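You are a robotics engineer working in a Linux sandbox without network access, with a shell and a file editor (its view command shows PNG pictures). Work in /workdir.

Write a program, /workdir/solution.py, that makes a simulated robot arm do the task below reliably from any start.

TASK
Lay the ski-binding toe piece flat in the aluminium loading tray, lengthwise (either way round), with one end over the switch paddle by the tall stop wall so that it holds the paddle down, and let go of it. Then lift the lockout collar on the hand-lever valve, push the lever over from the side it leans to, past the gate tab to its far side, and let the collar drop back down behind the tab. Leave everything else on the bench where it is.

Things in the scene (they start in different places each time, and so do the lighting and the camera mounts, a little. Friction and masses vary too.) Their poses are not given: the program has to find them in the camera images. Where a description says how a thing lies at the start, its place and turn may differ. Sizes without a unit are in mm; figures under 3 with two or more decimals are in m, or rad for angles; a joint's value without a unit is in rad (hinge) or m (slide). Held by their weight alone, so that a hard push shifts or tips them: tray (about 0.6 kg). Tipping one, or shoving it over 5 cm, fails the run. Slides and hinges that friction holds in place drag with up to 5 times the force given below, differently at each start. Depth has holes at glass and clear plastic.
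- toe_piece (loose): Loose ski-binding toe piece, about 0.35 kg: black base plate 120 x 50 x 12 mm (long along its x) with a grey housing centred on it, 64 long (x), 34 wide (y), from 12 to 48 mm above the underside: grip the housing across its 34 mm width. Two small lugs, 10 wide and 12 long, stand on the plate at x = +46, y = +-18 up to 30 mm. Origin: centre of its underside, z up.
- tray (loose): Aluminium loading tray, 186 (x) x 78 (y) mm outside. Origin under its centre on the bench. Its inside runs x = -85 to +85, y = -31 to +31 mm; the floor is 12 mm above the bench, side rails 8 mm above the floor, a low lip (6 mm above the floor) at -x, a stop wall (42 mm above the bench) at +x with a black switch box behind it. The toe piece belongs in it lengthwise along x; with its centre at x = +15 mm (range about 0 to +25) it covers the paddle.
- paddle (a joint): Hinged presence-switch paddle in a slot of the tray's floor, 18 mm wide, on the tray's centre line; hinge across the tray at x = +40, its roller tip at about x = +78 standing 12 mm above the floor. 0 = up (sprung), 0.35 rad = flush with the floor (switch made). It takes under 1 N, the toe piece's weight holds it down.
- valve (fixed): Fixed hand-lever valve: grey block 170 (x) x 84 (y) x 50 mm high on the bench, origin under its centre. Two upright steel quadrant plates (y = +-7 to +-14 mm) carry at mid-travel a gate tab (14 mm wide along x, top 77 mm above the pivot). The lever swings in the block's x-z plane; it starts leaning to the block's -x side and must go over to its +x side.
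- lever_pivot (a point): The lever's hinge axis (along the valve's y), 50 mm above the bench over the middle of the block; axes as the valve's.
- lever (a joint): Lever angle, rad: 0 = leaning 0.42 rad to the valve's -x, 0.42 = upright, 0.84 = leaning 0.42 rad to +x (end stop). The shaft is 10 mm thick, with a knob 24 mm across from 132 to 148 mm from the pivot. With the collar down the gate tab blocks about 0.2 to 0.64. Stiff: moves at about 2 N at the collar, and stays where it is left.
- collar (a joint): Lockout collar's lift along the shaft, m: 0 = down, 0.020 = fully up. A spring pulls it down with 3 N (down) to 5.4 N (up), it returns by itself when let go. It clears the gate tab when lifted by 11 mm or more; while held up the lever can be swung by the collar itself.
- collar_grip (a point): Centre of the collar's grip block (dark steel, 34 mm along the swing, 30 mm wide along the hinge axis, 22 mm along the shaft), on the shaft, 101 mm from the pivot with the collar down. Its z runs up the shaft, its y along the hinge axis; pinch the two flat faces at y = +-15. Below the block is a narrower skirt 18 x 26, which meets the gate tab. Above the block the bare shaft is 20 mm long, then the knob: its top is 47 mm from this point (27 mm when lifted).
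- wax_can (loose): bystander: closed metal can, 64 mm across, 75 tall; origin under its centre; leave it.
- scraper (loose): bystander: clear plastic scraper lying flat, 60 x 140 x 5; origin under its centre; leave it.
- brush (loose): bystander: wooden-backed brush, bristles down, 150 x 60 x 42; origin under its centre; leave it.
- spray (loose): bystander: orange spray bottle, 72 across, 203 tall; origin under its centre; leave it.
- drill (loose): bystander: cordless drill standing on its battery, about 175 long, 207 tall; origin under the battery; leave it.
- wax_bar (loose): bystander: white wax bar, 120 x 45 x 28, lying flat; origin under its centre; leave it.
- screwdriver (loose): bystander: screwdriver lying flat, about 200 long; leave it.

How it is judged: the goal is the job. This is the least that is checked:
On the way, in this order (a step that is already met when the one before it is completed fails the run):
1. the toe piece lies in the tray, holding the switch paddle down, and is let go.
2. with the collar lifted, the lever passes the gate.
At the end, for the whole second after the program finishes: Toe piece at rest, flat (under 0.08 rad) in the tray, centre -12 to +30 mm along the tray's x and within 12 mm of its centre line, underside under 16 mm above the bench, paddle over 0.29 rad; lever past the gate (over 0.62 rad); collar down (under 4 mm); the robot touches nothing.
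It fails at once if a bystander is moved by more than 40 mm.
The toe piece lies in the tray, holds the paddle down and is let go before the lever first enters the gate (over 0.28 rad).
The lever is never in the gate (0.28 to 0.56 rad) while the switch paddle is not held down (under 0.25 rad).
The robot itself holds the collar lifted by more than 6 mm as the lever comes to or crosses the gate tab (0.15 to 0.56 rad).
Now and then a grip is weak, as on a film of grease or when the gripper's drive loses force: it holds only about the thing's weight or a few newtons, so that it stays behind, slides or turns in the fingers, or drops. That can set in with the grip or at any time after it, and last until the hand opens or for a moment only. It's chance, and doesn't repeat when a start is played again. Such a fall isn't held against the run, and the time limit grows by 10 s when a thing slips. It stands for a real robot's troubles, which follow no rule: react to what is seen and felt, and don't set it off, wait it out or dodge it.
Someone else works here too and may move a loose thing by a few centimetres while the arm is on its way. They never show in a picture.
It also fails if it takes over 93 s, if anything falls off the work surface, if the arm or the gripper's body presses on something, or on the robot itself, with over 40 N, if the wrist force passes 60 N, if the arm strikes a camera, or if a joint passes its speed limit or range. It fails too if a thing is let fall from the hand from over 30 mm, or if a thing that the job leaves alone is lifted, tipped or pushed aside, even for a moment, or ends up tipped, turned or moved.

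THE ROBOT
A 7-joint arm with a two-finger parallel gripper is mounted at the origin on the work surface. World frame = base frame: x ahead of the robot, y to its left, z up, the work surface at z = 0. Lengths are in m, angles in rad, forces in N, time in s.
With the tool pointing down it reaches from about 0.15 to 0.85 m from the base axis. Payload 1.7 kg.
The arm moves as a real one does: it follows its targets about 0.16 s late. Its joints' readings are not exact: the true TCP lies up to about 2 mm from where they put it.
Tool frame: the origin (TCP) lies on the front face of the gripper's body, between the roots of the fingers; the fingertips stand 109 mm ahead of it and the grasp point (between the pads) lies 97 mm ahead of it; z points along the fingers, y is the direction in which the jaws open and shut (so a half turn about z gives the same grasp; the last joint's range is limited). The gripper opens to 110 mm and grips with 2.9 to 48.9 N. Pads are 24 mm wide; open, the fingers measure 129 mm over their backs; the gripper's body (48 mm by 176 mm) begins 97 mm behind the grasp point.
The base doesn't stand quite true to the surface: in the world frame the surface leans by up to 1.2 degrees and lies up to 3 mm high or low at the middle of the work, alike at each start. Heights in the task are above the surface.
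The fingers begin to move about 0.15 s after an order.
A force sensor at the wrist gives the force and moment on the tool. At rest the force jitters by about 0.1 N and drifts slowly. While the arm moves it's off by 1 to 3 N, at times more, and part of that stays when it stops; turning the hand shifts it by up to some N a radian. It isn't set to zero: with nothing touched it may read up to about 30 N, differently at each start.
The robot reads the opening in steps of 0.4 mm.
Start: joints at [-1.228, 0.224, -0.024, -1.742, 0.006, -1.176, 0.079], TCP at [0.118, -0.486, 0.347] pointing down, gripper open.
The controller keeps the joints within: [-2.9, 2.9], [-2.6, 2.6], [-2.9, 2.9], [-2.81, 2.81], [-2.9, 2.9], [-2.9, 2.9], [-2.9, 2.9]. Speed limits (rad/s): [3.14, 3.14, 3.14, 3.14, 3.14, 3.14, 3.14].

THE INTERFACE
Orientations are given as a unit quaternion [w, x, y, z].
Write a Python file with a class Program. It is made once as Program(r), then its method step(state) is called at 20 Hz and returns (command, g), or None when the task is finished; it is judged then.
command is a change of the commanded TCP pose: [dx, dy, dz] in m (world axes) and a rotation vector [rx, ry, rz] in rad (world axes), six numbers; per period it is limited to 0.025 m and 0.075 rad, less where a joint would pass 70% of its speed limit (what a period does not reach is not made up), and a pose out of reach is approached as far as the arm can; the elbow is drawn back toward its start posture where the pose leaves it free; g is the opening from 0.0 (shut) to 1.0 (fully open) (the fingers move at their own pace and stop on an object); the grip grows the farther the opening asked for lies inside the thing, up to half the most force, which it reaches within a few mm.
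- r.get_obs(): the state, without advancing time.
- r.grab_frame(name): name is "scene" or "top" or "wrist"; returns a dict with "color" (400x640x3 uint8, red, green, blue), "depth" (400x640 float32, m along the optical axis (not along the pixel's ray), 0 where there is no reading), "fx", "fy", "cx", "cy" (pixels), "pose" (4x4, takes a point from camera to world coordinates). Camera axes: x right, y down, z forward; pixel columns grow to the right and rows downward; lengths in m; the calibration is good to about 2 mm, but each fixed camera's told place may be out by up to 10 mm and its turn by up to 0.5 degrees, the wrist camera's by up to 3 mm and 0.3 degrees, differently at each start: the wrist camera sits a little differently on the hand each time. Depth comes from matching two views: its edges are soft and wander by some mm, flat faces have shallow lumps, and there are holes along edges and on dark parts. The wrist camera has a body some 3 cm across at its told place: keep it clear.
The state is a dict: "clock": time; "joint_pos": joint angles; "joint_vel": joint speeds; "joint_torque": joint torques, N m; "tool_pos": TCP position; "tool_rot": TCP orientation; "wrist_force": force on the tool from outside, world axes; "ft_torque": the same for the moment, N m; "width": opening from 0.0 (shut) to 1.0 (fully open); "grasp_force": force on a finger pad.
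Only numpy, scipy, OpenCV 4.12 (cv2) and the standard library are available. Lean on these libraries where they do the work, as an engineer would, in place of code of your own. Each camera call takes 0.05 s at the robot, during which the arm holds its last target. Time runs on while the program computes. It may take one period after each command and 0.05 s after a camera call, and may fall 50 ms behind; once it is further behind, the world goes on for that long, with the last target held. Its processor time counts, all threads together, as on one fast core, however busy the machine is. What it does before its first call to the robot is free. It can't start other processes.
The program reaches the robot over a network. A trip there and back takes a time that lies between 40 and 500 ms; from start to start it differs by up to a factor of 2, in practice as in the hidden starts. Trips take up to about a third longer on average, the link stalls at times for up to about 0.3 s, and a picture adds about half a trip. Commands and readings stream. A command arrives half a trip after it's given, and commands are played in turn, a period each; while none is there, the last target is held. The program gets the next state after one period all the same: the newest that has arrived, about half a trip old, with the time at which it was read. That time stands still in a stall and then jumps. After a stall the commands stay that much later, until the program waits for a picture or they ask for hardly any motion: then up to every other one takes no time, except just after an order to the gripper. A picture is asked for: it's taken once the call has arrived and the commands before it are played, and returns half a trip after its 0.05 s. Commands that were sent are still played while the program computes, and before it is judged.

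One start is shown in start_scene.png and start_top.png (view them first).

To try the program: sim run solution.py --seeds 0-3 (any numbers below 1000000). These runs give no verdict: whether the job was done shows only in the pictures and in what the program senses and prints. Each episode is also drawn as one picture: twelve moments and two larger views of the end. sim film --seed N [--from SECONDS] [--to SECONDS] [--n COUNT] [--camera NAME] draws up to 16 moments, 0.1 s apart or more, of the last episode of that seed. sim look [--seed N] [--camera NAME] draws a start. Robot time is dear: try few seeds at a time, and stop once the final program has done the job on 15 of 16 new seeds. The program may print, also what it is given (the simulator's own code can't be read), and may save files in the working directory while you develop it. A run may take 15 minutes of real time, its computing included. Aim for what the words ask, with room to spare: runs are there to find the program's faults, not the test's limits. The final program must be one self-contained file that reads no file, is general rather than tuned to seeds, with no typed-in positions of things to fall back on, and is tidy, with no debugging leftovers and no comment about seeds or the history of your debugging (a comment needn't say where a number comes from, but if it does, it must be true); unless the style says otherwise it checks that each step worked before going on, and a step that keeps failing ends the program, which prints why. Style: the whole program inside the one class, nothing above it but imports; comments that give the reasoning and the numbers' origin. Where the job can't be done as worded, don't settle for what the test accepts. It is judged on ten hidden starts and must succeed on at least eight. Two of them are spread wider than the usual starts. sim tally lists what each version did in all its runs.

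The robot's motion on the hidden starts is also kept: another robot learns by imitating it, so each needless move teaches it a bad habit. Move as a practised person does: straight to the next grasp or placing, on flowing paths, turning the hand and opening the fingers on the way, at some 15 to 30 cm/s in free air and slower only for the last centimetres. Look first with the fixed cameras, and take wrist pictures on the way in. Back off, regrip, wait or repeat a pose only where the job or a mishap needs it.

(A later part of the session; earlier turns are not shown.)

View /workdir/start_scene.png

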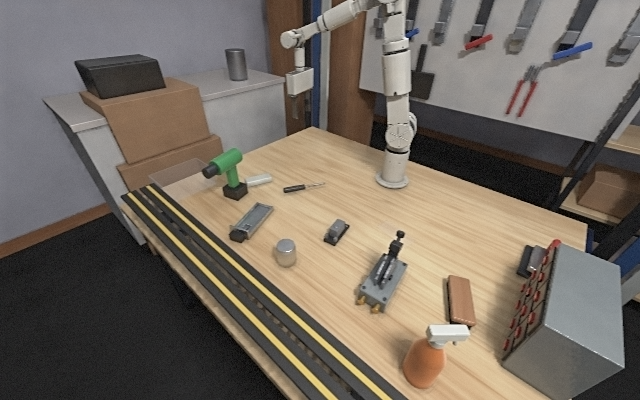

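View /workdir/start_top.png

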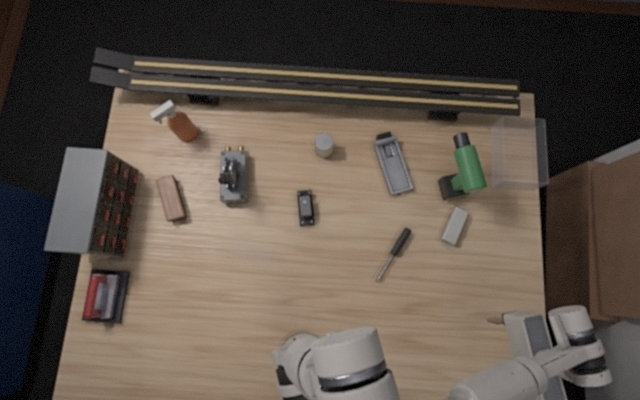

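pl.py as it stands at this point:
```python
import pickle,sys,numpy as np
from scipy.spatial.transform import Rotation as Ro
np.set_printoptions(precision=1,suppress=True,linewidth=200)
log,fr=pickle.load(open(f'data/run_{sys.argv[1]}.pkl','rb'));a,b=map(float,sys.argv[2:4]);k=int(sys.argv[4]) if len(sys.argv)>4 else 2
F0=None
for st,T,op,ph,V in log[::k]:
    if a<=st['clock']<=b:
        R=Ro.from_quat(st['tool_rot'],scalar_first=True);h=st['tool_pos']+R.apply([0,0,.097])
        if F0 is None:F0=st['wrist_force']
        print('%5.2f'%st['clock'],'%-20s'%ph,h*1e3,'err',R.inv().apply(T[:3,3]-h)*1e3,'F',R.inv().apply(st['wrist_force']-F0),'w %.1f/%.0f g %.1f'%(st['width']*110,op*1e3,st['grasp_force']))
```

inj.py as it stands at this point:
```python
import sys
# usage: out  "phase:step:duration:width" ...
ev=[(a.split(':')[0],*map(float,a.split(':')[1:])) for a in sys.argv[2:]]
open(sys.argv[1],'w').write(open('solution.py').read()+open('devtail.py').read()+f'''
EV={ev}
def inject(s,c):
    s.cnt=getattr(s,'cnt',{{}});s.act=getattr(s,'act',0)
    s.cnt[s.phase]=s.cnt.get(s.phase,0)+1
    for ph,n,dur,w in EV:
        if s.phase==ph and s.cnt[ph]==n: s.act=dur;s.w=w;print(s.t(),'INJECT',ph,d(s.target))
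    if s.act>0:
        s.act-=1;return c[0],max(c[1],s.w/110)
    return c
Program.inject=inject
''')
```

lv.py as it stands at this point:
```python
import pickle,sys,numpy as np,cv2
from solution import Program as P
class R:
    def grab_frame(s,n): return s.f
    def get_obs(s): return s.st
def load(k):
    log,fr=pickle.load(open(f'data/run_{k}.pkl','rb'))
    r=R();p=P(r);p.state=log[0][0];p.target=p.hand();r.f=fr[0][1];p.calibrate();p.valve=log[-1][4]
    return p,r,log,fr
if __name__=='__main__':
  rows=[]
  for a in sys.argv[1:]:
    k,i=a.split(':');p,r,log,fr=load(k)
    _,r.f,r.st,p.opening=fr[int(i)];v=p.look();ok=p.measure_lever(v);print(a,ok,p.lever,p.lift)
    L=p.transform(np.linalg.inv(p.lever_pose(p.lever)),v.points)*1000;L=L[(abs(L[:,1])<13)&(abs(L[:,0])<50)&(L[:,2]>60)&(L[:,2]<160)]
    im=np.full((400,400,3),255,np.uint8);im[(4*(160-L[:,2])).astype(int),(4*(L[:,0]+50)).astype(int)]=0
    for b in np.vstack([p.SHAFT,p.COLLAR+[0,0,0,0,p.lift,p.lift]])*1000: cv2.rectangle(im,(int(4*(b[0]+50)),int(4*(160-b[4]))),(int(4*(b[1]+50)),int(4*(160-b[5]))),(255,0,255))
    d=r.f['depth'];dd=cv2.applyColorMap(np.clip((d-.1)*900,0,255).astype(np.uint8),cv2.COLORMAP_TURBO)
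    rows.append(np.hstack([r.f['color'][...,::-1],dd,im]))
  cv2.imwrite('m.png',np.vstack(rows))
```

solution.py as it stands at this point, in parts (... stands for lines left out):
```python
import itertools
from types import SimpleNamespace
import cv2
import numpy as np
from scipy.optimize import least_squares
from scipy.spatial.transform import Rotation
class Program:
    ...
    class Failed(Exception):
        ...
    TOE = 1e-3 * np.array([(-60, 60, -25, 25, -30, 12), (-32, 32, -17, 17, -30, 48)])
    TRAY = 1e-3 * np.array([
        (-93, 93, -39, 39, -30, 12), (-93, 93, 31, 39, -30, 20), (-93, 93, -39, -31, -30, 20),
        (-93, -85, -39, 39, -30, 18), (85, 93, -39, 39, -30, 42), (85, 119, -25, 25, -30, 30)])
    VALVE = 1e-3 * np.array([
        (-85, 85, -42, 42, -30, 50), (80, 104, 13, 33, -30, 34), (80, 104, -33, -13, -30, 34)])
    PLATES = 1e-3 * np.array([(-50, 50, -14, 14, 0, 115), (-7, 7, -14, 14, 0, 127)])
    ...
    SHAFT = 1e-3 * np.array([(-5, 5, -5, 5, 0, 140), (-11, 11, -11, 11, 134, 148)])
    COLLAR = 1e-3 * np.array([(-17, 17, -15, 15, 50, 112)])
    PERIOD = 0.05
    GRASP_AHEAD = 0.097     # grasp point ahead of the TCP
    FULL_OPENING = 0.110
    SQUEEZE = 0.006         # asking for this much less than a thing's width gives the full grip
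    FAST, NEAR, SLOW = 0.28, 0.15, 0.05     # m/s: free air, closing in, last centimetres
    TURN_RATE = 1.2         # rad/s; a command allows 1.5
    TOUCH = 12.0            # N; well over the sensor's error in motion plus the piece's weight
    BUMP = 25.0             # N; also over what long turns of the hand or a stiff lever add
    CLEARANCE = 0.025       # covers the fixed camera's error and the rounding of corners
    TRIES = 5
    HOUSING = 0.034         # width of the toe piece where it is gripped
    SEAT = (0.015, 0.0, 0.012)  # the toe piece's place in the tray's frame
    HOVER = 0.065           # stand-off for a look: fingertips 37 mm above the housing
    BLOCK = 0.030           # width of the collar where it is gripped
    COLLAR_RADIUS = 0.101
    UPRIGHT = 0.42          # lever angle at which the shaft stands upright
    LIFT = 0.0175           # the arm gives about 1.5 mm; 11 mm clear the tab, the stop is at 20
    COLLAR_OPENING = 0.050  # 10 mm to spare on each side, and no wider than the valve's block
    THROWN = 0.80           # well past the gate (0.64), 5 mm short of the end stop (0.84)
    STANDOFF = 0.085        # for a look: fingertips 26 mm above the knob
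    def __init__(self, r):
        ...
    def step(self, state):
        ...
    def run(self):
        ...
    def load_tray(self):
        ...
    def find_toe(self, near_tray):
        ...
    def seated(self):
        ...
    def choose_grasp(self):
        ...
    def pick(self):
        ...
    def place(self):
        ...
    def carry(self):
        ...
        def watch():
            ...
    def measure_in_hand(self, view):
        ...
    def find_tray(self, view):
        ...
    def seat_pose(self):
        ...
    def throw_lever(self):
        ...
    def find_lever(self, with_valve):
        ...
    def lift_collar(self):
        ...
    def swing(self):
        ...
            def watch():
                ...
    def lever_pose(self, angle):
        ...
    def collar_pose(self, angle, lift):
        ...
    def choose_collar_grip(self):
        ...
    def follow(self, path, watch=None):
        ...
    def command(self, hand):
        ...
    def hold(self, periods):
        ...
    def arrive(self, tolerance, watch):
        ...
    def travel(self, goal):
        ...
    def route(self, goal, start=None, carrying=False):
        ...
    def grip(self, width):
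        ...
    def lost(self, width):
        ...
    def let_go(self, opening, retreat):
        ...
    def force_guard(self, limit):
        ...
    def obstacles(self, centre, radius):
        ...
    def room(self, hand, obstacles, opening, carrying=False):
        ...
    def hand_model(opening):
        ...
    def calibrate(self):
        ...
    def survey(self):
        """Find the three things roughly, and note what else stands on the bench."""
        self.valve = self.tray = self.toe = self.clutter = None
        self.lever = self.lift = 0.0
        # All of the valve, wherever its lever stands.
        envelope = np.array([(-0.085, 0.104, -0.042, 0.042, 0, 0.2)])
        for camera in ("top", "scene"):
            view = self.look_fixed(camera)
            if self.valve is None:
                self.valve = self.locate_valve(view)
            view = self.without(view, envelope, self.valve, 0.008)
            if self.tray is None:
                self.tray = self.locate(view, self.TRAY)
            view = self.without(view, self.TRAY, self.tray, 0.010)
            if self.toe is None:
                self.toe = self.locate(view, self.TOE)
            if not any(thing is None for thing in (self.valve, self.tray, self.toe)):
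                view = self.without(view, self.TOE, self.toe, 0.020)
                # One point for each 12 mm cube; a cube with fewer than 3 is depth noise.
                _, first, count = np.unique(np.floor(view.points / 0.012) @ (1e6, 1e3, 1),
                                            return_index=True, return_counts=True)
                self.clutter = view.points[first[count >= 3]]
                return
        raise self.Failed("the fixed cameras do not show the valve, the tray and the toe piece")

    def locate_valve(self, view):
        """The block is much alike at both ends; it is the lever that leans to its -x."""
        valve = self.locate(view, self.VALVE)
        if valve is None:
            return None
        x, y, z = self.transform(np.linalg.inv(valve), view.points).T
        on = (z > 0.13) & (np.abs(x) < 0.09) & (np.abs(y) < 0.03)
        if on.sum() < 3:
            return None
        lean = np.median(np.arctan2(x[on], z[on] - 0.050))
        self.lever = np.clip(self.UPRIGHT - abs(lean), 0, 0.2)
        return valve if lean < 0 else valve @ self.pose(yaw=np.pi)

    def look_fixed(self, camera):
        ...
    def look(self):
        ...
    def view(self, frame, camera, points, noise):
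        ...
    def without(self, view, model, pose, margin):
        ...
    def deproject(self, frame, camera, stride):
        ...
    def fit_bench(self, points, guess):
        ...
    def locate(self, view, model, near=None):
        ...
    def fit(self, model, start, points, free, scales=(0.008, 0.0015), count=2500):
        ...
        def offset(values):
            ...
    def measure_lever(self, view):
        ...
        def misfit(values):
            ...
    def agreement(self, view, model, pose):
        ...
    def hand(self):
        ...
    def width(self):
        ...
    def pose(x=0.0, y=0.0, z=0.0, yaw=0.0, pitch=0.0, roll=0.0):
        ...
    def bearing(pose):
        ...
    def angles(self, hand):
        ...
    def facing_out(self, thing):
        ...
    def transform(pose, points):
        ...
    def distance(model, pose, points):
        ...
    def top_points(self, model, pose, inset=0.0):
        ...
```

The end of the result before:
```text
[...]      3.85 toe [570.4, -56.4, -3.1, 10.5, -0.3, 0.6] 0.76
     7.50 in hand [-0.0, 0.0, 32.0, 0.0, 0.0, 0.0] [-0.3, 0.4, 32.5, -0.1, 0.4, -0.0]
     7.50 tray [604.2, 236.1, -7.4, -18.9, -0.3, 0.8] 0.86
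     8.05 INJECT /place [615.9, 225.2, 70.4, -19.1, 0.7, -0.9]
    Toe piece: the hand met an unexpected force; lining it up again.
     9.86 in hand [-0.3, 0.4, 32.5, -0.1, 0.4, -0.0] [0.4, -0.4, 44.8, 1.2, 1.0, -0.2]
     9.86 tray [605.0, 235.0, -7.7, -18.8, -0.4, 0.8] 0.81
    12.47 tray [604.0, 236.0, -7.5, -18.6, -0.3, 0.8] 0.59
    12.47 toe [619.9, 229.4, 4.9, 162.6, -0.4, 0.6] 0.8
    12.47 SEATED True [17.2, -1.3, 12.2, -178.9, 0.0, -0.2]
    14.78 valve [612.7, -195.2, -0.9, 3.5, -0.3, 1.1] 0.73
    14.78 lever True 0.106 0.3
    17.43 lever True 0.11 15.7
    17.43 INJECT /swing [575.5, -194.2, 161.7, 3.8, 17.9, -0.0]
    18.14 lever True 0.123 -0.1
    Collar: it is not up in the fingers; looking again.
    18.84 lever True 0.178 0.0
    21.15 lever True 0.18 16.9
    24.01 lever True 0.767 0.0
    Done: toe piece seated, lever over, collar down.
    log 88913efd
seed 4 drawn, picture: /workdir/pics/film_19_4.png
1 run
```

```bash
cd /workdir; python3 pl.py 88913efd 7.9 9.6 1; python3 pl.py 88913efd 17.4 19.6 1; python3 pl.py 2c8b5f39 19.7 22.5 1;python3 pl.py dae03eb6 5.6 9.5 3
```

```bash
cd /workdir; sim film --seed 10 --from 5.5 --to 12 --n 12
```

```text
 7.90 /place               [598.9 174.5  95.8] err [ -1.2 -34.9  14.7] F [0. 0. 0.] w 33.9/28 g 24.4
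 7.95 /place               [599.2 175.6  95.2] err [ -1.3 -40.5  17.1] F [-0.6 -0.1 -0.3] w 33.9/28 g 24.4
 8.00 /place               [599.9 177.7  94.3] err [ -1.3 -44.9  19.3] F [-0.6 -0.2 -0.3] w 33.9/28 g 24.4
 8.05 /place               [601.  180.6  92.8] err [ -1.5 -47.3  21.6] F [-0.2  1.  -0.6] w 33.9/28 g 24.4
 8.10 /place               [602.8 184.7  90.8] err [ -1.8 -46.8  24.3] F [-0.1  1.7  0.2] w 33.9/28 g 24.4
 8.15 /place               [604.9 190.3  88.3] err [ -1.9 -43.2  27. ] F [ 0.3  1.6 -0.8] w 33.9/28 g 24.4
 8.20 /place               [606.9 196.8  85.5] err [ -1.5 -37.3  29.2] F [0.2 0.9 0.1] w 33.9/28 g 24.4
 8.25 /place               [608.9 203.6  82.5] err [ -1.1 -30.5  30.5] F [-0.1 -0.1 -1. ] w 33.9/28 g 24.4
 8.30 /place               [611.  210.3  79.3] err [ -0.8 -23.5  30.7] F [-0.4 -0.8 -0.9] w 33.9/28 g 24.4
 8.35 /place               [613.  216.5  75.9] err [ -0.6 -16.9  30.1] F [-0.5 -0.9 -0.5] w 33.9/28 g 24.4
 8.40 /place               [614.9 221.9  72.2] err [ -0.6 -11.1  28.9] F [-1.2 -0.3 -2.7] w 35.1/28 g 0.0
 8.45 /place               [616.6 226.1  68.3] err [-0.8 -6.6 27.3] F [-1.1 -0.1 -3.3] w 37.0/28 g 0.0
 8.50 /place               [617.6 229.   63.9] err [-0.9 -3.4 24.6] F [-1.3 -0.1 -2.9] w 37.8/28 g 0.0
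 8.55 /place               [618.  230.6  59.3] err [-0.6 -1.8 21.2] F [-1.   0.3 -2.3] w 37.8/28 g 0.1
 8.60 /place               [618.4 231.4  55.3] err [-0.7 -0.9 17.7] F [-0.6  1.3 -2.9] w 37.8/28 g 0.4
 8.65 /place               [618.8 232.   51.8] err [-0.8 -0.2 14.5] F [ 0.1  1.4 -3.5] w 37.0/28 g 0.3
 8.70 /place               [619.1 232.3  49.7] err [-0.9  0.2 12.1] F [ -2.6   1.9 -25.1] w 33.9/28 g 24.5
 8.75 /place               [619.5 232.4  49.7] err [-1.3  0.5 10.9] F [ -6.3   4.6 -31.4] w 33.9/28 g 24.5
 8.80 /place               [620.4 232.7  49.7] err [-1.9  1.   8. ] F [ -7.6   4.6 -42.9] w 33.9/28 g 24.5
 8.85 /place               [621.  232.9  49.6] err [-2.4  1.4  3.3] F [ -9.2   5.7 -47.4] w 33.9/28 g 24.5
 8.90 /place               [621.7 233.1  49.6] err [-2.8  1.7 -3.1] F [ -8.7   5.2 -51. ] w 33.9/28 g 24.5
 8.95 /place               [622.1 233.2  49.5] err [ -2.9   1.9 -10.4] F [ -7.9   5.5 -47.7] w 33.9/28 g 24.5
 9.00 /place               [622.4 233.3  49.5] err [ -2.9   1.4 -18.2] F [ -8.7   5.6 -49.3] w 33.9/28 g 24.5
 9.05 /place               [622.4 233.3  49.5] err [ -2.7  -0.7 -26.1] F [ -8.9   5.6 -48.1] w 33.9/28 g 24.5
 9.10 /place               [622.4 233.3  49.6] err [ -2.6  -5.4 -33.5] F [ -6.3   4.4 -38.3] w 33.9/28 g 24.5
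 9.15 /place               [622.4 233.3  49.6] err [ -2.5 -13.3 -39.5] F [ -0.8   1.1 -17.9] w 33.9/28 g 24.5
 9.20 /place               [621.8 233.2  49.9] err [ -2.  -23.9 -43.5] F [ 0.3 -0.7 -1.2] w 33.9/28 g 24.4
 9.25 /place               [619.4 232.4  51.4] err [ -0.3 -36.1 -44.4] F [0.2 0.4 0.8] w 33.9/28 g 24.4
 9.30 /place               [617.3 231.5  55.3] err [  0.9 -46.5 -41.6] F [-0.6  0.6  0.8] w 33.9/28 g 24.4
 9.35 /place               [617.2 231.7  61.6] err [  0.8 -52.2 -35.7] F [-0.7  0.9 -0.1] w 33.9/28 g 24.4
 9.40 /place               [618.7 233.6  69.5] err [ -0.1 -52.9 -27.9] F [-0.9  0.9 -0.1] w 33.9/28 g 24.4
 9.45 /place               [620.8 237.6  77.4] err [ -1.  -49.4 -20. ] F [ 0.2  1.2 -0.8] w 33.9/28 g 24.4
 9.50 /place               [623.3 244.   84.1] err [ -1.5 -42.7 -13. ] F [-0.1  1.3 -0. ] w 33.9/28 g 24.4
 9.55 /place               [626.4 252.1  89.9] err [ -1.7 -33.8  -7.1] F [ 0.4  0.3 -2. ] w 33.9/28 g 24.4
17.48 /swing               [ 576.3 -194.3  161.3] err [-0.1 -0.1 -0.6] F [0. 0. 0.] w 30.0/24 g 24.4
17.53 /swing               [ 576.3 -194.3  161.4] err [ 1.2 -0.1 -0.5] F [ 0.  -0.1 -0. ] w 30.0/24 g 24.4
17.58 /swing               [ 576.3 -194.3  161.4] err [ 3.4 -0.1 -0.4] F [ 0.  -0.1  0. ] w 30.0/24 g 24.4
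17.63 /swing               [ 576.3 -194.3  161.4] err [ 6.3 -0.1 -0.2] F [0.1 0.  0.1] w 30.0/24 g 24.4
17.68 /swing               [ 576.3 -194.3  161.4] err [ 9.7 -0.2  0. ] F [ 0.2 -0.1  0.1] w 30.0/24 g 24.4
17.73 /swing               [ 576.3 -194.3  161.5] err [13.1 -0.2  0.6] F [ 0.3 -0.7  0.2] w 30.0/24 g 24.4
17.78 /swing               [ 575.4 -194.2  161.8] err [17.4 -0.1  1.5] F [-4.3 -1.1 -6.6] w 30.8/24 g 0.0
17.83 /let_go              [ 574.7 -193.8  161.9] err [18.   0.3  1.7] F [-5.8 -1.8 -6.5] w 31.2/50 g 0.0
18.19 /let_go              [ 586.4 -193.6  165.2] err [ 6.  -0.2  0.5] F [-18.3  -4.2 -18.2] w 29.6/50 g 24.4
18.24 /let_go              [ 586.5 -193.6  165.2] err [ 5.9 -0.2  0.4] F [-18.1  -4.2 -16.8] w 29.6/50 g 24.5
18.29 /let_go              [ 586.5 -193.6  165.2] err [ 5.8 -0.2  0.4] F [-18.   -4.1 -15. ] w 29.6/50 g 24.5
18.34 /let_go              [ 586.5 -193.6  165.2] err [ 5.8 -0.2  0.4] F [-17.2  -3.8 -14.1] w 29.6/50 g 24.5
18.39 /let_go              [ 586.5 -193.6  165.2] err [ 5.8 -0.2  0.4] F [-17.   -3.9 -13.5] w 29.6/50 g 24.5
18.44 /let_go              [ 586.5 -193.6  165.2] err [ 5.8 -0.2  0.4] F [-16.6  -4.3 -13.1] w 29.6/50 g 24.5
18.49 /let_go              [ 587.8 -193.8  165.4] err [ 4.5 -0.5  0.4] F [-6.5 -2.3 -5.1] w 31.6/50 g 0.0
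18.54 /lift_collar         [ 590.5 -194.4  166.3] err [ 1.7 -1.2  0.9] F [-4.7 -1.5 -5.5] w 37.4/50 g 0.0
18.89 /lift_collar         [ 592.5 -192.8  166.5] err [-0.5  0.2  1.1] F [-5.7 -1.7 -5.5] w 49.9/50 g 0.0
18.94 /lift_collar         [ 592.5 -192.8  166.5] err [-0.9  0.2  2. ] F [-5.7 -1.7 -5.5] w 49.9/50 g 0.0
18.99 /lift_collar         [ 592.6 -192.8  166.5] err [-1.6  0.2  3.4] F [-5.6 -1.7 -5.6] w 49.9/50 g 0.0
19.04 /lift_collar         [ 592.6 -192.8  166.4] err [-2.4  0.3  5.3] F [-5.7 -1.7 -5.6] w 49.9/50 g 0.0
19.09 /lift_collar         [ 592.6 -192.8  166.4] err [-3.4  0.3  7.5] F [-5.7 -1.8 -5.4] w 49.9/50 g 0.0
19.14 /lift_collar         [ 592.8 -192.9  166.5] err [-4.5  0.1  9.8] F [-5.6 -1.8 -5.4] w 49.9/50 g 0.0
19.19 /lift_collar         [ 593.2 -193.1  166.4] err [-5.9 -0.1 12. ] F [-5.5 -1.9 -5.7] w 49.9/50 g 0.0
19.24 /lift_collar         [ 593.3 -193.4  165.9] err [-6.9 -0.5 13.5] F [-5.6 -2.  -5.7] w 49.9/50 g 0.0
19.29 /lift_collar         [ 593.1 -193.6  164.6] err [-7.2 -0.6 14. ] F [-4.9 -1.5 -5.3] w 49.9/50 g 0.0
19.34 /lift_collar         [ 592.6 -193.6  163. ] err [-7.  -0.5 13.7] F [-5.1 -1.9 -5.9] w 49.9/50 g 0.0
19.39 /lift_collar         [ 591.9 -193.5  161.1] err [-6.5 -0.3 12.7] F [-5.4 -2.  -5.9] w 49.9/50 g 0.0
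19.44 /lift_collar         [ 591.2 -193.5  159.1] err [-5.6 -0.3 11.1] F [-6.1 -2.  -5.7] w 49.9/50 g 0.0
19.49 /lift_collar         [ 590.5 -193.6  157. ] err [-4.5 -0.2  9.1] F [-5.3 -1.7 -5.5] w 49.9/50 g 0.0
19.54 /lift_collar/grip    [ 589.8 -193.7  154.8] err [-3.5 -0.3  7.1] F [-5.5 -2.3 -5.5] w 49.9/24 g 0.0
19.59 /lift_collar/grip    [ 589.1 -193.8  152.7] err [-2.4 -0.3  5.2] F [-5.4 -1.7 -5.6] w 49.9/24 g 0.0
19.70 /swing               [ 632.8 -206.7  164.1] err [23.8 -0.3  3.5] F [0. 0. 0.] w 30.0/24 g 24.4
19.75 /swing               [ 632.9 -206.6  164.4] err [27.1 -0.4  4.1] F [-2.5 -0.4  0.4] w 30.0/24 g 24.4
19.80 /swing               [ 633.8 -205.9  164.7] err [29.5 -0.4  4.3] F [-3.  -0.8 -0.9] w 30.0/24 g 24.4
19.85 /swing               [ 635.5 -204.4  165.3] err [30.6 -0.4  4.5] F [-2.  -0.4 -1.3] w 30.0/24 g 24.4
19.90 /swing               [ 637.8 -202.3  165.9] err [31.  -0.4  4.5] F [-2.6 -0.  -0.7] w 30.0/24 g 24.4
19.95 /swing               [ 640.3 -200.2  166.5] err [31.1 -0.4  4.4] F [-3.5  0.1 -0.8] w 30.0/24 g 24.4
20.00 /swing               [ 642.8 -197.9  167.1] err [31.2 -0.4  4.3] F [-4.3  0.6 -0.6] w 30.0/24 g 24.4
20.05 /swing               [ 645.4 -195.6  167.5] err [31.2 -0.3  4.2] F [-3.7 -0.2 -0.2] w 30.0/24 g 24.4
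20.10 /swing               [ 648.  -193.3  167.9] err [31.2 -0.3  4.2] F [-3.4 -0.6  0.4] w 30.0/24 g 24.4
20.15 /swing               [ 650.7 -190.9  168.1] err [31.2 -0.3  4.1] F [-3.3 -0.9  0.1] w 30.0/24 g 24.4
20.20 /swing               [ 653.3 -188.6  168.3] err [31.2 -0.3  4. ] F [-3.8 -0.2 -0.7] w 30.0/24 g 24.4
20.25 /swing               [ 655.9 -186.3  168.4] err [31.2 -0.3  3.9] F [-3.5 -0.9 -0.7] w 30.0/24 g 24.4
20.30 /swing               [ 658.6 -183.4  168.7] err [30.8  0.1  4.2] F [-2.1 -2.8 -5.3] w 30.8/24 g 0.8
20.35 /let_go              [ 661.7 -180.4  169.2] err [26.6  0.3  4. ] F [-1.4 -2.5 -5.1] w 31.2/50 g 0.3
20.76 /let_go              [ 679.7 -165.2  166.5] err [ 3.4 -0.1  1.9] F [-7.6 -3.2 -9. ] w 29.6/50 g 24.4
20.81 /let_go              [ 679.9 -165.   166.4] err [ 3.1 -0.1  1.9] F [-7.7 -3.2 -8.4] w 29.6/50 g 24.4
20.86 /let_go              [ 680.  -164.9  166.3] err [ 2.9 -0.1  1.9] F [-7.7 -3.8 -8.6] w 29.6/50 g 24.4
20.91 /let_go              [ 680.2 -164.8  166.3] err [ 2.8 -0.1  1.8] F [-7.8 -4.2 -9. ] w 29.6/50 g 24.4
20.96 /let_go              [ 680.3 -164.7  166.2] err [ 2.7 -0.1  1.8] F [-8.  -4.6 -9.6] w 29.6/50 g 24.4
21.01 /let_go              [ 680.3 -164.7  166.2] err [ 2.6 -0.1  1.8] F [-8.1 -4.6 -9.5] w 29.6/50 g 24.4
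21.06 /let_go              [ 680.4 -164.6  166.2] err [ 2.5 -0.1  1.8] F [-8.  -4.4 -9.5] w 29.6/50 g 24.4
21.11 /let_go              [ 681.2 -164.   165.7] err [ 1.4 -0.2  1.6] F [-2.5 -3.4 -6.2] w 33.1/50 g 0.0
21.16 /lift_collar         [ 681.6 -163.4  165.1] err [ 0.4 -0.   1.3] F [-2.2 -3.7 -5.6] w 39.8/50 g 0.0
21.57 /lift_collar         [ 681.9 -163.1  164.3] err [-0.4  0.   0.8] F [-2.5 -3.6 -5.5] w 49.9/50 g 0.0
21.62 /lift_collar         [ 681.9 -163.2  164.3] err [-1.2 -0.   1.4] F [-2.6 -3.7 -5.6] w 49.9/50 g 0.0
21.67 /lift_collar         [ 681.9 -163.2  164.3] err [-2.4 -0.   2.3] F [-2.6 -3.7 -5.6] w 49.9/50 g 0.0
21.72 /lift_collar         [ 681.9 -163.3  164.3] err [-4.  -0.1  3.6] F [-2.5 -3.6 -5.5] w 49.9/50 g 0.0
21.77 /lift_collar         [ 681.9 -163.3  164.3] err [-5.9 -0.1  5. ] F [-2.6 -3.6 -5.5] w 49.9/50 g 0.0
21.82 /lift_collar         [ 681.9 -163.3  164.3] err [-8.  -0.1  6.5] F [-2.7 -3.6 -5.5] w 49.9/50 g 0.0
21.87 /lift_collar         [ 682.2 -163.3  164.2] err [-10.1  -0.2   7.9] F [-2.8 -3.8 -5.6] w 49.9/50 g 0.0
21.92 /lift_collar         [ 682.6 -163.   163.8] err [-12.4  -0.3   9. ] F [-2.5 -3.3 -5.8] w 49.9/50 g 0.0
21.97 /lift_collar         [ 682.6 -162.7  163.1] err [-14.2  -0.1   9.3] F [-2.3 -3.4 -5.7] w 49.9/50 g 0.0
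22.02 /lift_collar         [ 681.9 -162.9  162.3] err [-14.7   0.2   8.9] F [-1.9 -3.5 -5.2] w 49.9/50 g 0.0
22.07 /lift_collar         [ 680.6 -163.8  161.6] err [-13.9   0.4   8. ] F [-2.3 -3.8 -5.6] w 49.9/50 g 0.0
22.12 /lift_collar         [ 679.  -165.4  161.1] err [-12.1   0.3   6.9] F [-2.1 -3.3 -6. ] w 49.9/50 g 0.0
22.17 /lift_collar         [ 677.2 -167.3  160.6] err [-9.7  0.1  5.7] F [-1.9 -2.9 -5.7] w 49.9/50 g 0.0
22.22 /lift_collar/grip    [ 675.3 -169.4  160.2] err [-7.1 -0.3  4.6] F [-2.  -3.8 -5.8] w 49.9/24 g 0.0
22.27 /lift_collar/grip    [ 673.4 -171.5  159.7] err [-4.6 -0.6  3.5] F [-2.2 -3.4 -6.4] w 49.9/24 g 0.0
22.32 /lift_collar/grip    [ 671.8 -173.2  159.3] err [-2.4 -0.8  2.6] F [-2.1 -3.7 -6.4] w 49.9/24 g 0.0
22.37 /lift_collar/grip    [ 670.5 -174.4  158.9] err [-0.7 -0.8  2. ] F [-2.2 -3.7 -6.5] w 49.9/24 g 0.0
22.42 /lift_collar/grip    [ 669.7 -175.1  158.6] err [ 0.3 -0.8  1.5] F [-2.  -3.5 -5.8] w 49.9/24 g 0.0
22.47 /lift_collar/grip    [ 669.4 -175.3  158.4] err [ 0.6 -0.7  1.3] F [-2.  -3.5 -6. ] w 49.9/24 g 0.0
 5.71 /place               [415.2  52.6  28. ] err [-0.3  0.1  0.4] F [0. 0. 0.] w 33.9/28 g 24.5
 5.86 /place               [415.2  52.6  28. ] err [-0.2  0.1 -8.3] F [ 0.2 -0.3  6.4] w 33.9/28 g 24.5
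 6.01 /place               [415.2  52.6  28. ] err [  4.5  -2.1 -25.9] F [ 0.3 -0.5  7.1] w 33.9/28 g 24.5
 6.16 /place               [414.6  52.7  29.6] err [ 24.3 -12.1 -31.6] F [-0.1 -0.8  9.1] w 36.6/28 g 0.0
 6.31 /place               [414.8  51.9  42. ] err [ 48.8 -22.9 -22.5] F [-0.7 -0.4  7.9] w 37.0/28 g 0.0
 6.46 /place               [417.2  41.6  56.4] err [ 66.6 -24.4 -11.7] F [-0.9 -0.7  7.8] w 37.0/28 g 0.0
 6.61 /place               [420.8  18.8  63.3] err [ 64.9 -13.2  -8. ] F [-1.  -0.8  9. ] w 30.4/80 g 0.0
 6.76 /place               [424.5  -7.9  67.3] err [ 39.2  -1.3 -20.7] F [-0.1 -0.9  8.6] w 28.1/80 g 0.0
 6.91 /place               [428.4 -34.5  71.1] err [  1.1   0.2 -49.2] F [ 1.  -0.9  8. ] w 28.1/80 g 0.0
 7.06 /place               [429.3 -45.1  76.8] err [-40.7  -9.1 -63.7] F [ 0.3 -0.9  8.7] w 36.6/80 g 0.0
 7.21 /place               [429.  -44.   98.7] err [-59.1 -13.8 -51.1] F [ 1.5 -0.7  8.1] w 60.0/80 g 0.0
 7.36 /pick                [427.8 -26.9 125.8] err [-44.7  -9.5 -24.3] F [ 1.8 -0.1  7.5] w 78.3/80 g 0.0
 7.86 /pick                [421.1  17.6 150.1] err [-4.5 -1.2  9.6] F [ 0.1 -0.8  8.3] w 79.9/80 g 0.0
 8.02 /pick                [421.   17.7 150.1] err [-13.1  -3.5  32. ] F [ 0.1 -0.8  8.3] w 79.9/80 g 0.0
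 8.17 /pick                [422.  19. 149.] err [-21.9  -3.7  54.7] F [ 0.3 -0.6  7.1] w 79.9/80 g 0.0
 8.32 /pick                [422.2  24.9 135.9] err [-24.8  -0.6  65.2] F [ 0.4 -0.8  7. ] w 79.9/80 g 0.0
 8.47 /pick                [420.8  33.8 113.7] err [-18.1   2.7  65. ] F [-0.  -0.5  7.8] w 79.9/80 g 0.0
 8.62 /pick                [419.6  43.2  90. ] err [-8.2  3.4 55. ] F [-0.4 -0.2  8. ] w 79.9/80 g 0.0
 8.77 /pick                [418.9  49.5  66.6] err [-1.6  2.2 37.9] F [-0.9 -0.   7.7] w 79.9/80 g 0.0
 8.92 /pick                [418.3  51.   46.9] err [ 0.   1.1 19.6] F [-0.7 -0.7  8.3] w 79.9/80 g 0.0
 9.07 /pick/grip           [417.8  50.8  35. ] err [-0.1  0.6  7.7] F [-0.1 -0.   8.4] w 79.9/28 g 0.0
 9.22 /pick/grip           [417.6  50.6  29.8] err [-0.3  0.4  2.5] F [-0.2 -0.5  7.5] w 79.9/28 g 0.0
 9.37 /pick/grip           [417.4  50.5  28.5] err [-0.3  0.3  1.2] F [-0.5 -0.5  8.1] w 77.6/28 g 0.0
```

```text
picture: /workdir/pics/part_0_10.png
```

```bash
cd /workdir; cat solution.py devtail.py > i4.py; cat >> i4.py <<'E'
def place(s):
    for sq in (6,4,3,2.5,2,1.5,1,.5,1,1.5,2,2.5,3):
        s.opening=(34-sq)/1e3
        yield from s.hold(12)
        print(sq,s.width()*1e3,s.state['grasp_force'])
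    raise s.Failed('test')
Program.place=place
E
sim run i4.py --seeds 4
```

View /workdir/pics/part_0_10.png

```text
seed 4: ran (15.02 s, 0.4 s of it while the program computed)
  peaks (forces smoothed over 0.04 s; joint_speed as a share of its limit): {'wrist_N': 7.27, 'joint_speed': 0.14}
  printed:
     0.00 survey toe [567.3, -61.4, -4.7, 4.9, -0.1, 1.0] tray [603.2, 229.8, -9.7, -19.9, -0.1, 1.0] valve [607.3, -199.2, -2.1, 1.9, -0.1, 1.0] cal [-0.1 -0.9 -2.3]
     3.83 toe [570.3, -56.5, -3.1, 10.5, -0.3, 0.9] 0.75
    6 33.91218053289832 24.427560567855835
    4 33.91218053289832 24.427351355552673
    3 33.91218053289832 24.427427351474762
    2.5 33.91218053289832 24.42813903093338
    2 33.91218053289832 24.428217709064484
    1.5 33.91218053289832 24.42921370267868
    1 33.91218053289832 24.42875772714615
    0.5 33.91218053289832 14.70656767487526
    1 33.91218053289832 24.43003088235855
    1.5 33.91218053289832 24.43009614944458
    2 33.91218053289832 24.43040370941162
    2.5 33.91218053289832 24.43111091852188
    3 33.91218053289832 24.430634379386902
    Stopped: test.
    log 88913efd
seed 4 drawn, picture: /workdir/pics/film_20_4.png
1 run
```

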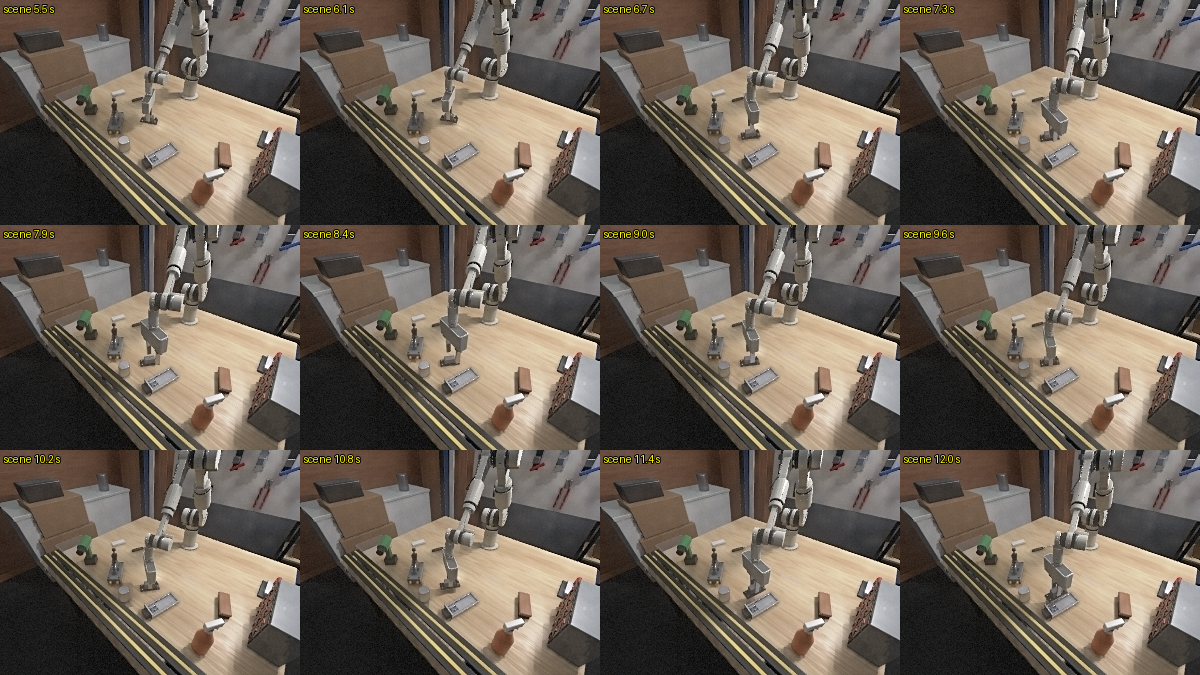

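```bash
cd /workdir; python3 - <<'E'
exec(open('ed.py').read())
rep("np.array([(-0.085, 0.104, -0.042, 0.042, 0, 0.2)])","np.vstack([self.VALVE, (-0.080, 0.060, -0.042, 0.042, 0, 0.2)])")
rep("# All of the valve, wherever its lever stands.","# All of the valve, with room for its leaning lever and the blur round that.")
rep("(np.abs(x) < 0.09)","(np.abs(x) < 0.075)")
save()
E
python3 inj.py i1.py /place:31:6:40 ; python3 inj.py i2.py /place:35:6:40 /swing:20:8:32
sim run i1.py --seeds 4; sim run i2.py --seeds 4
cat > t3.py <<'E'
from lv import *
import glob,time
p,r,log,fr=load('8cfb1fbe');r.f=fr[1][1];p.survey()
V=p.valve
for x,y,yaw in [(0,.135,0),(0,.11,0),(-.04,.1,0),(-.04,.085,0),(-.13,0,1.57),(-.14,0,0),(-.1,.08,.7),(-.1,.08,-.7),(0,.12,1.57),(-.03,.11,1.57)]:
    p.toe=V@p.pose(x,y,yaw=yaw);t=time.process_time();g,o=p.choose_grasp();t=time.process_time()-t
    L=np.linalg.inv(p.toe)@g
    print((x,y,yaw),'ang',p.angles(g).round(2),'h',L[2,3].round(3),o,'room %.0f'%(1e3*p.room(g,p.obstacles(g[:3,3],.3),o)),'t %.3f'%t)
im=np.full((1000,1400,3),255,np.uint8)
for j,k in enumerate(['8cfb1fbe','78631bc7','347d827e','7224add0']):
    log,_=pickle.load(open(f'data/run_{k}.pkl','rb'));T=np.array([l[1][:3,3] for l in log]);ox,oy=700*(j%2)+400,500*(j//2)
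    for a in T:
        cv2.circle(im,(int(ox+a[1]*700),int(oy+200-a[2]*700)),1,(0,0,255),-1);cv2.circle(im,(int(ox+a[1]*700),int(oy+550-a[0]*480)),1,(255,0,0),-1)
cv2.imwrite('m.png',im)
E
OMP_NUM_THREADS=1 python3 t3.py
```

View /workdir/m.png

```text
seed 4: stopped at 11.96 s: the force at the wrist passed 60 N (11.96 s, 0.58 s of it while the program computed)
  peaks (forces smoothed over 0.04 s; joint_speed as a share of its limit): {'wrist_N': 60.63, 'joint_speed': 0.43}
  printed:
     0.00 survey toe [567.3, -61.4, -4.7, 4.9, -0.1, 1.0] tray [603.2, 229.8, -9.7, -19.9, -0.1, 1.0] valve [607.3, -199.2, -2.1, 1.9, -0.1, 1.0] cal [-0.1 -0.9 -2.3]
     3.83 toe [570.3, -56.5, -3.1, 10.5, -0.3, 0.9] 0.75
     7.40 in hand [0.0, 0.0, 32.0, 0.0, 0.0, 0.0] [-0.2, -0.1, 32.5, -0.4, 0.3, 0.1]
     7.40 tray [604.3, 236.2, -7.4, -18.8, -0.3, 0.8] 0.85
     7.60 INJECT /place [601.1, 182.6, 91.7, -19.8, 0.2, -1.0]
    Toe piece: it slipped from the fingers; looking again.
     9.36 tray [604.9, 238.1, -7.6, -18.9, -0.4, 0.8] 0.93
     9.36 toe [565.6, 446.0, -15.6, 77.2, 7.2, -1.6] 0.26
seed 4 drawn, picture: /workdir/pics/film_21_4.png
1 run
seed 4: stopped at 8.67 s: the force at the wrist passed 60 N (8.67 s, 0.47 s of it while the program computed)
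  peaks (forces smoothed over 0.04 s; joint_speed as a share of its limit): {'wrist_N': 60.24, 'joint_speed': 0.32}
  printed:
     0.00 survey toe [567.3, -61.4, -4.7, 4.9, -0.1, 1.0] tray [603.2, 229.8, -9.7, -19.9, -0.1, 1.0] valve [607.3, -199.2, -2.1, 1.9, -0.1, 1.0] cal [-0.1 -0.9 -2.3]
     3.85 toe [570.4, -56.4, -3.1, 10.5, -0.3, 0.6] 0.76
     7.50 in hand [-0.0, 0.0, 32.0, 0.0, 0.0, 0.0] [-0.3, 0.4, 32.5, -0.1, 0.4, -0.0]
     7.50 tray [604.2, 236.1, -7.4, -18.9, -0.3, 0.8] 0.86
     7.90 INJECT /place [609.7, 207.4, 80.5, -19.4, 0.5, -0.9]
    Toe piece: the hand met an unexpected force; lining it up again.
seed 4 drawn, picture: /workdir/pics/film_22_4.png
1 run
(0, 0.135, 0) ang [-0.39 -0.01 -0.02] h 0.032 0.08 room 21 t 0.004
(0, 0.11, 0) ang [-0.39  0.29 -0.02] h 0.042 0.08 room 15 t 0.006
(-0.04, 0.1, 0) ang [-0.38 -0.56 -0.02] h 0.032 0.052 room 14 t 0.005
(-0.04, 0.085, 0) ang [-0.38 -0.56 -0.02] h 0.042 0.052 room 8 t 0.006
(-0.13, 0, 1.57) ang [-1.95  0.53  0.01] h 0.032 0.052 room 9 t 0.008
(-0.14, 0, 0) ang [-0.38 -0.31 -0.02] h 0.032 0.08 room 38 t 0.004
(-0.1, 0.08, 0.7) ang [ 0.3   0.55 -0.02] h 0.032 0.052 room 8 t 0.008
(-0.1, 0.08, -0.7) ang [-1.09 -0.32 -0.01] h 0.032 0.08 room 31 t 0.004
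(0, 0.12, 1.57) ang [-1.96 -0.02  0.01] h 0.032 0.08 room 15 t 0.004
(-0.03, 0.11, 1.57) ang [ 1.18  0.02 -0.01] h 0.032 0.08 room 35 t 0.004
```

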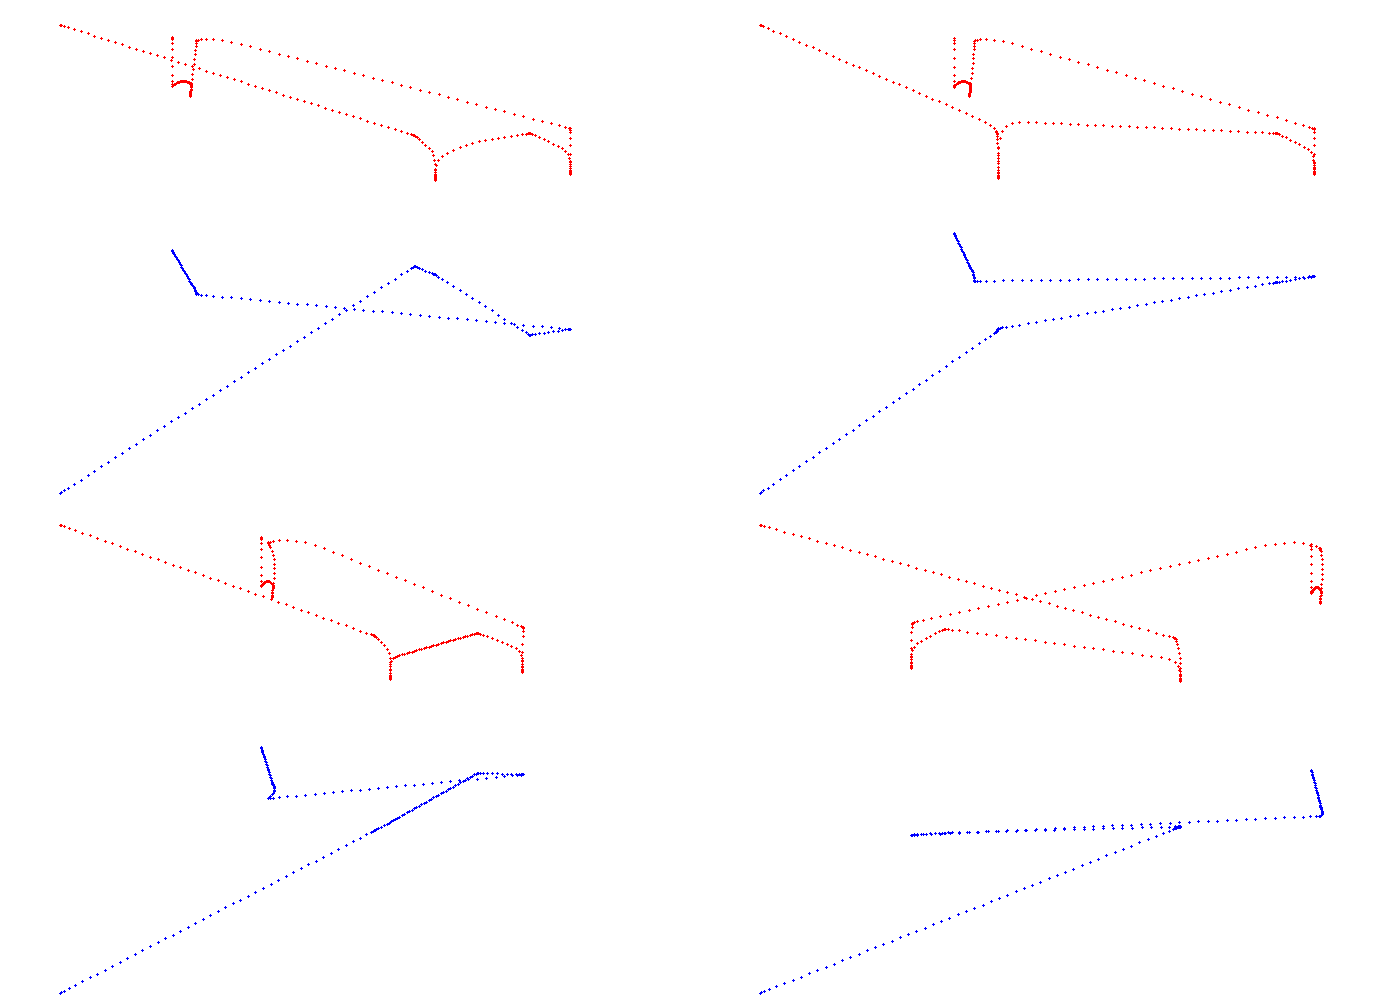

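View /workdir/pics/film_21_4.png

```bash
cd /workdir; sim film --seed 4 --from 7.9 --to 8.67 --n 8 --camera wrist
```

View /workdir/pics/film_22_4.png

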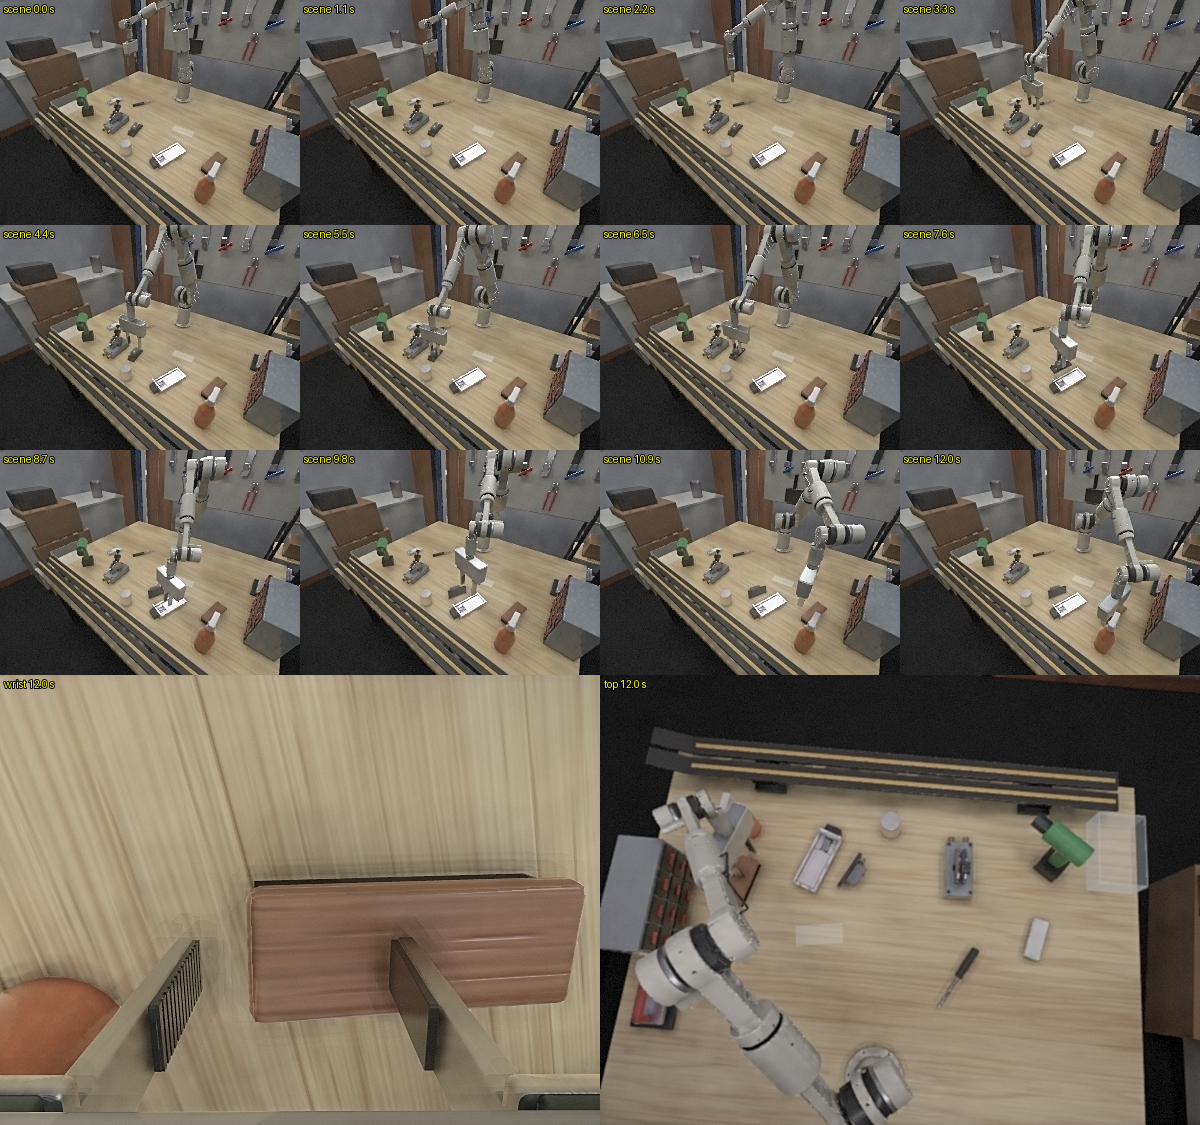

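```text
picture: /workdir/pics/part_1_4.png
```

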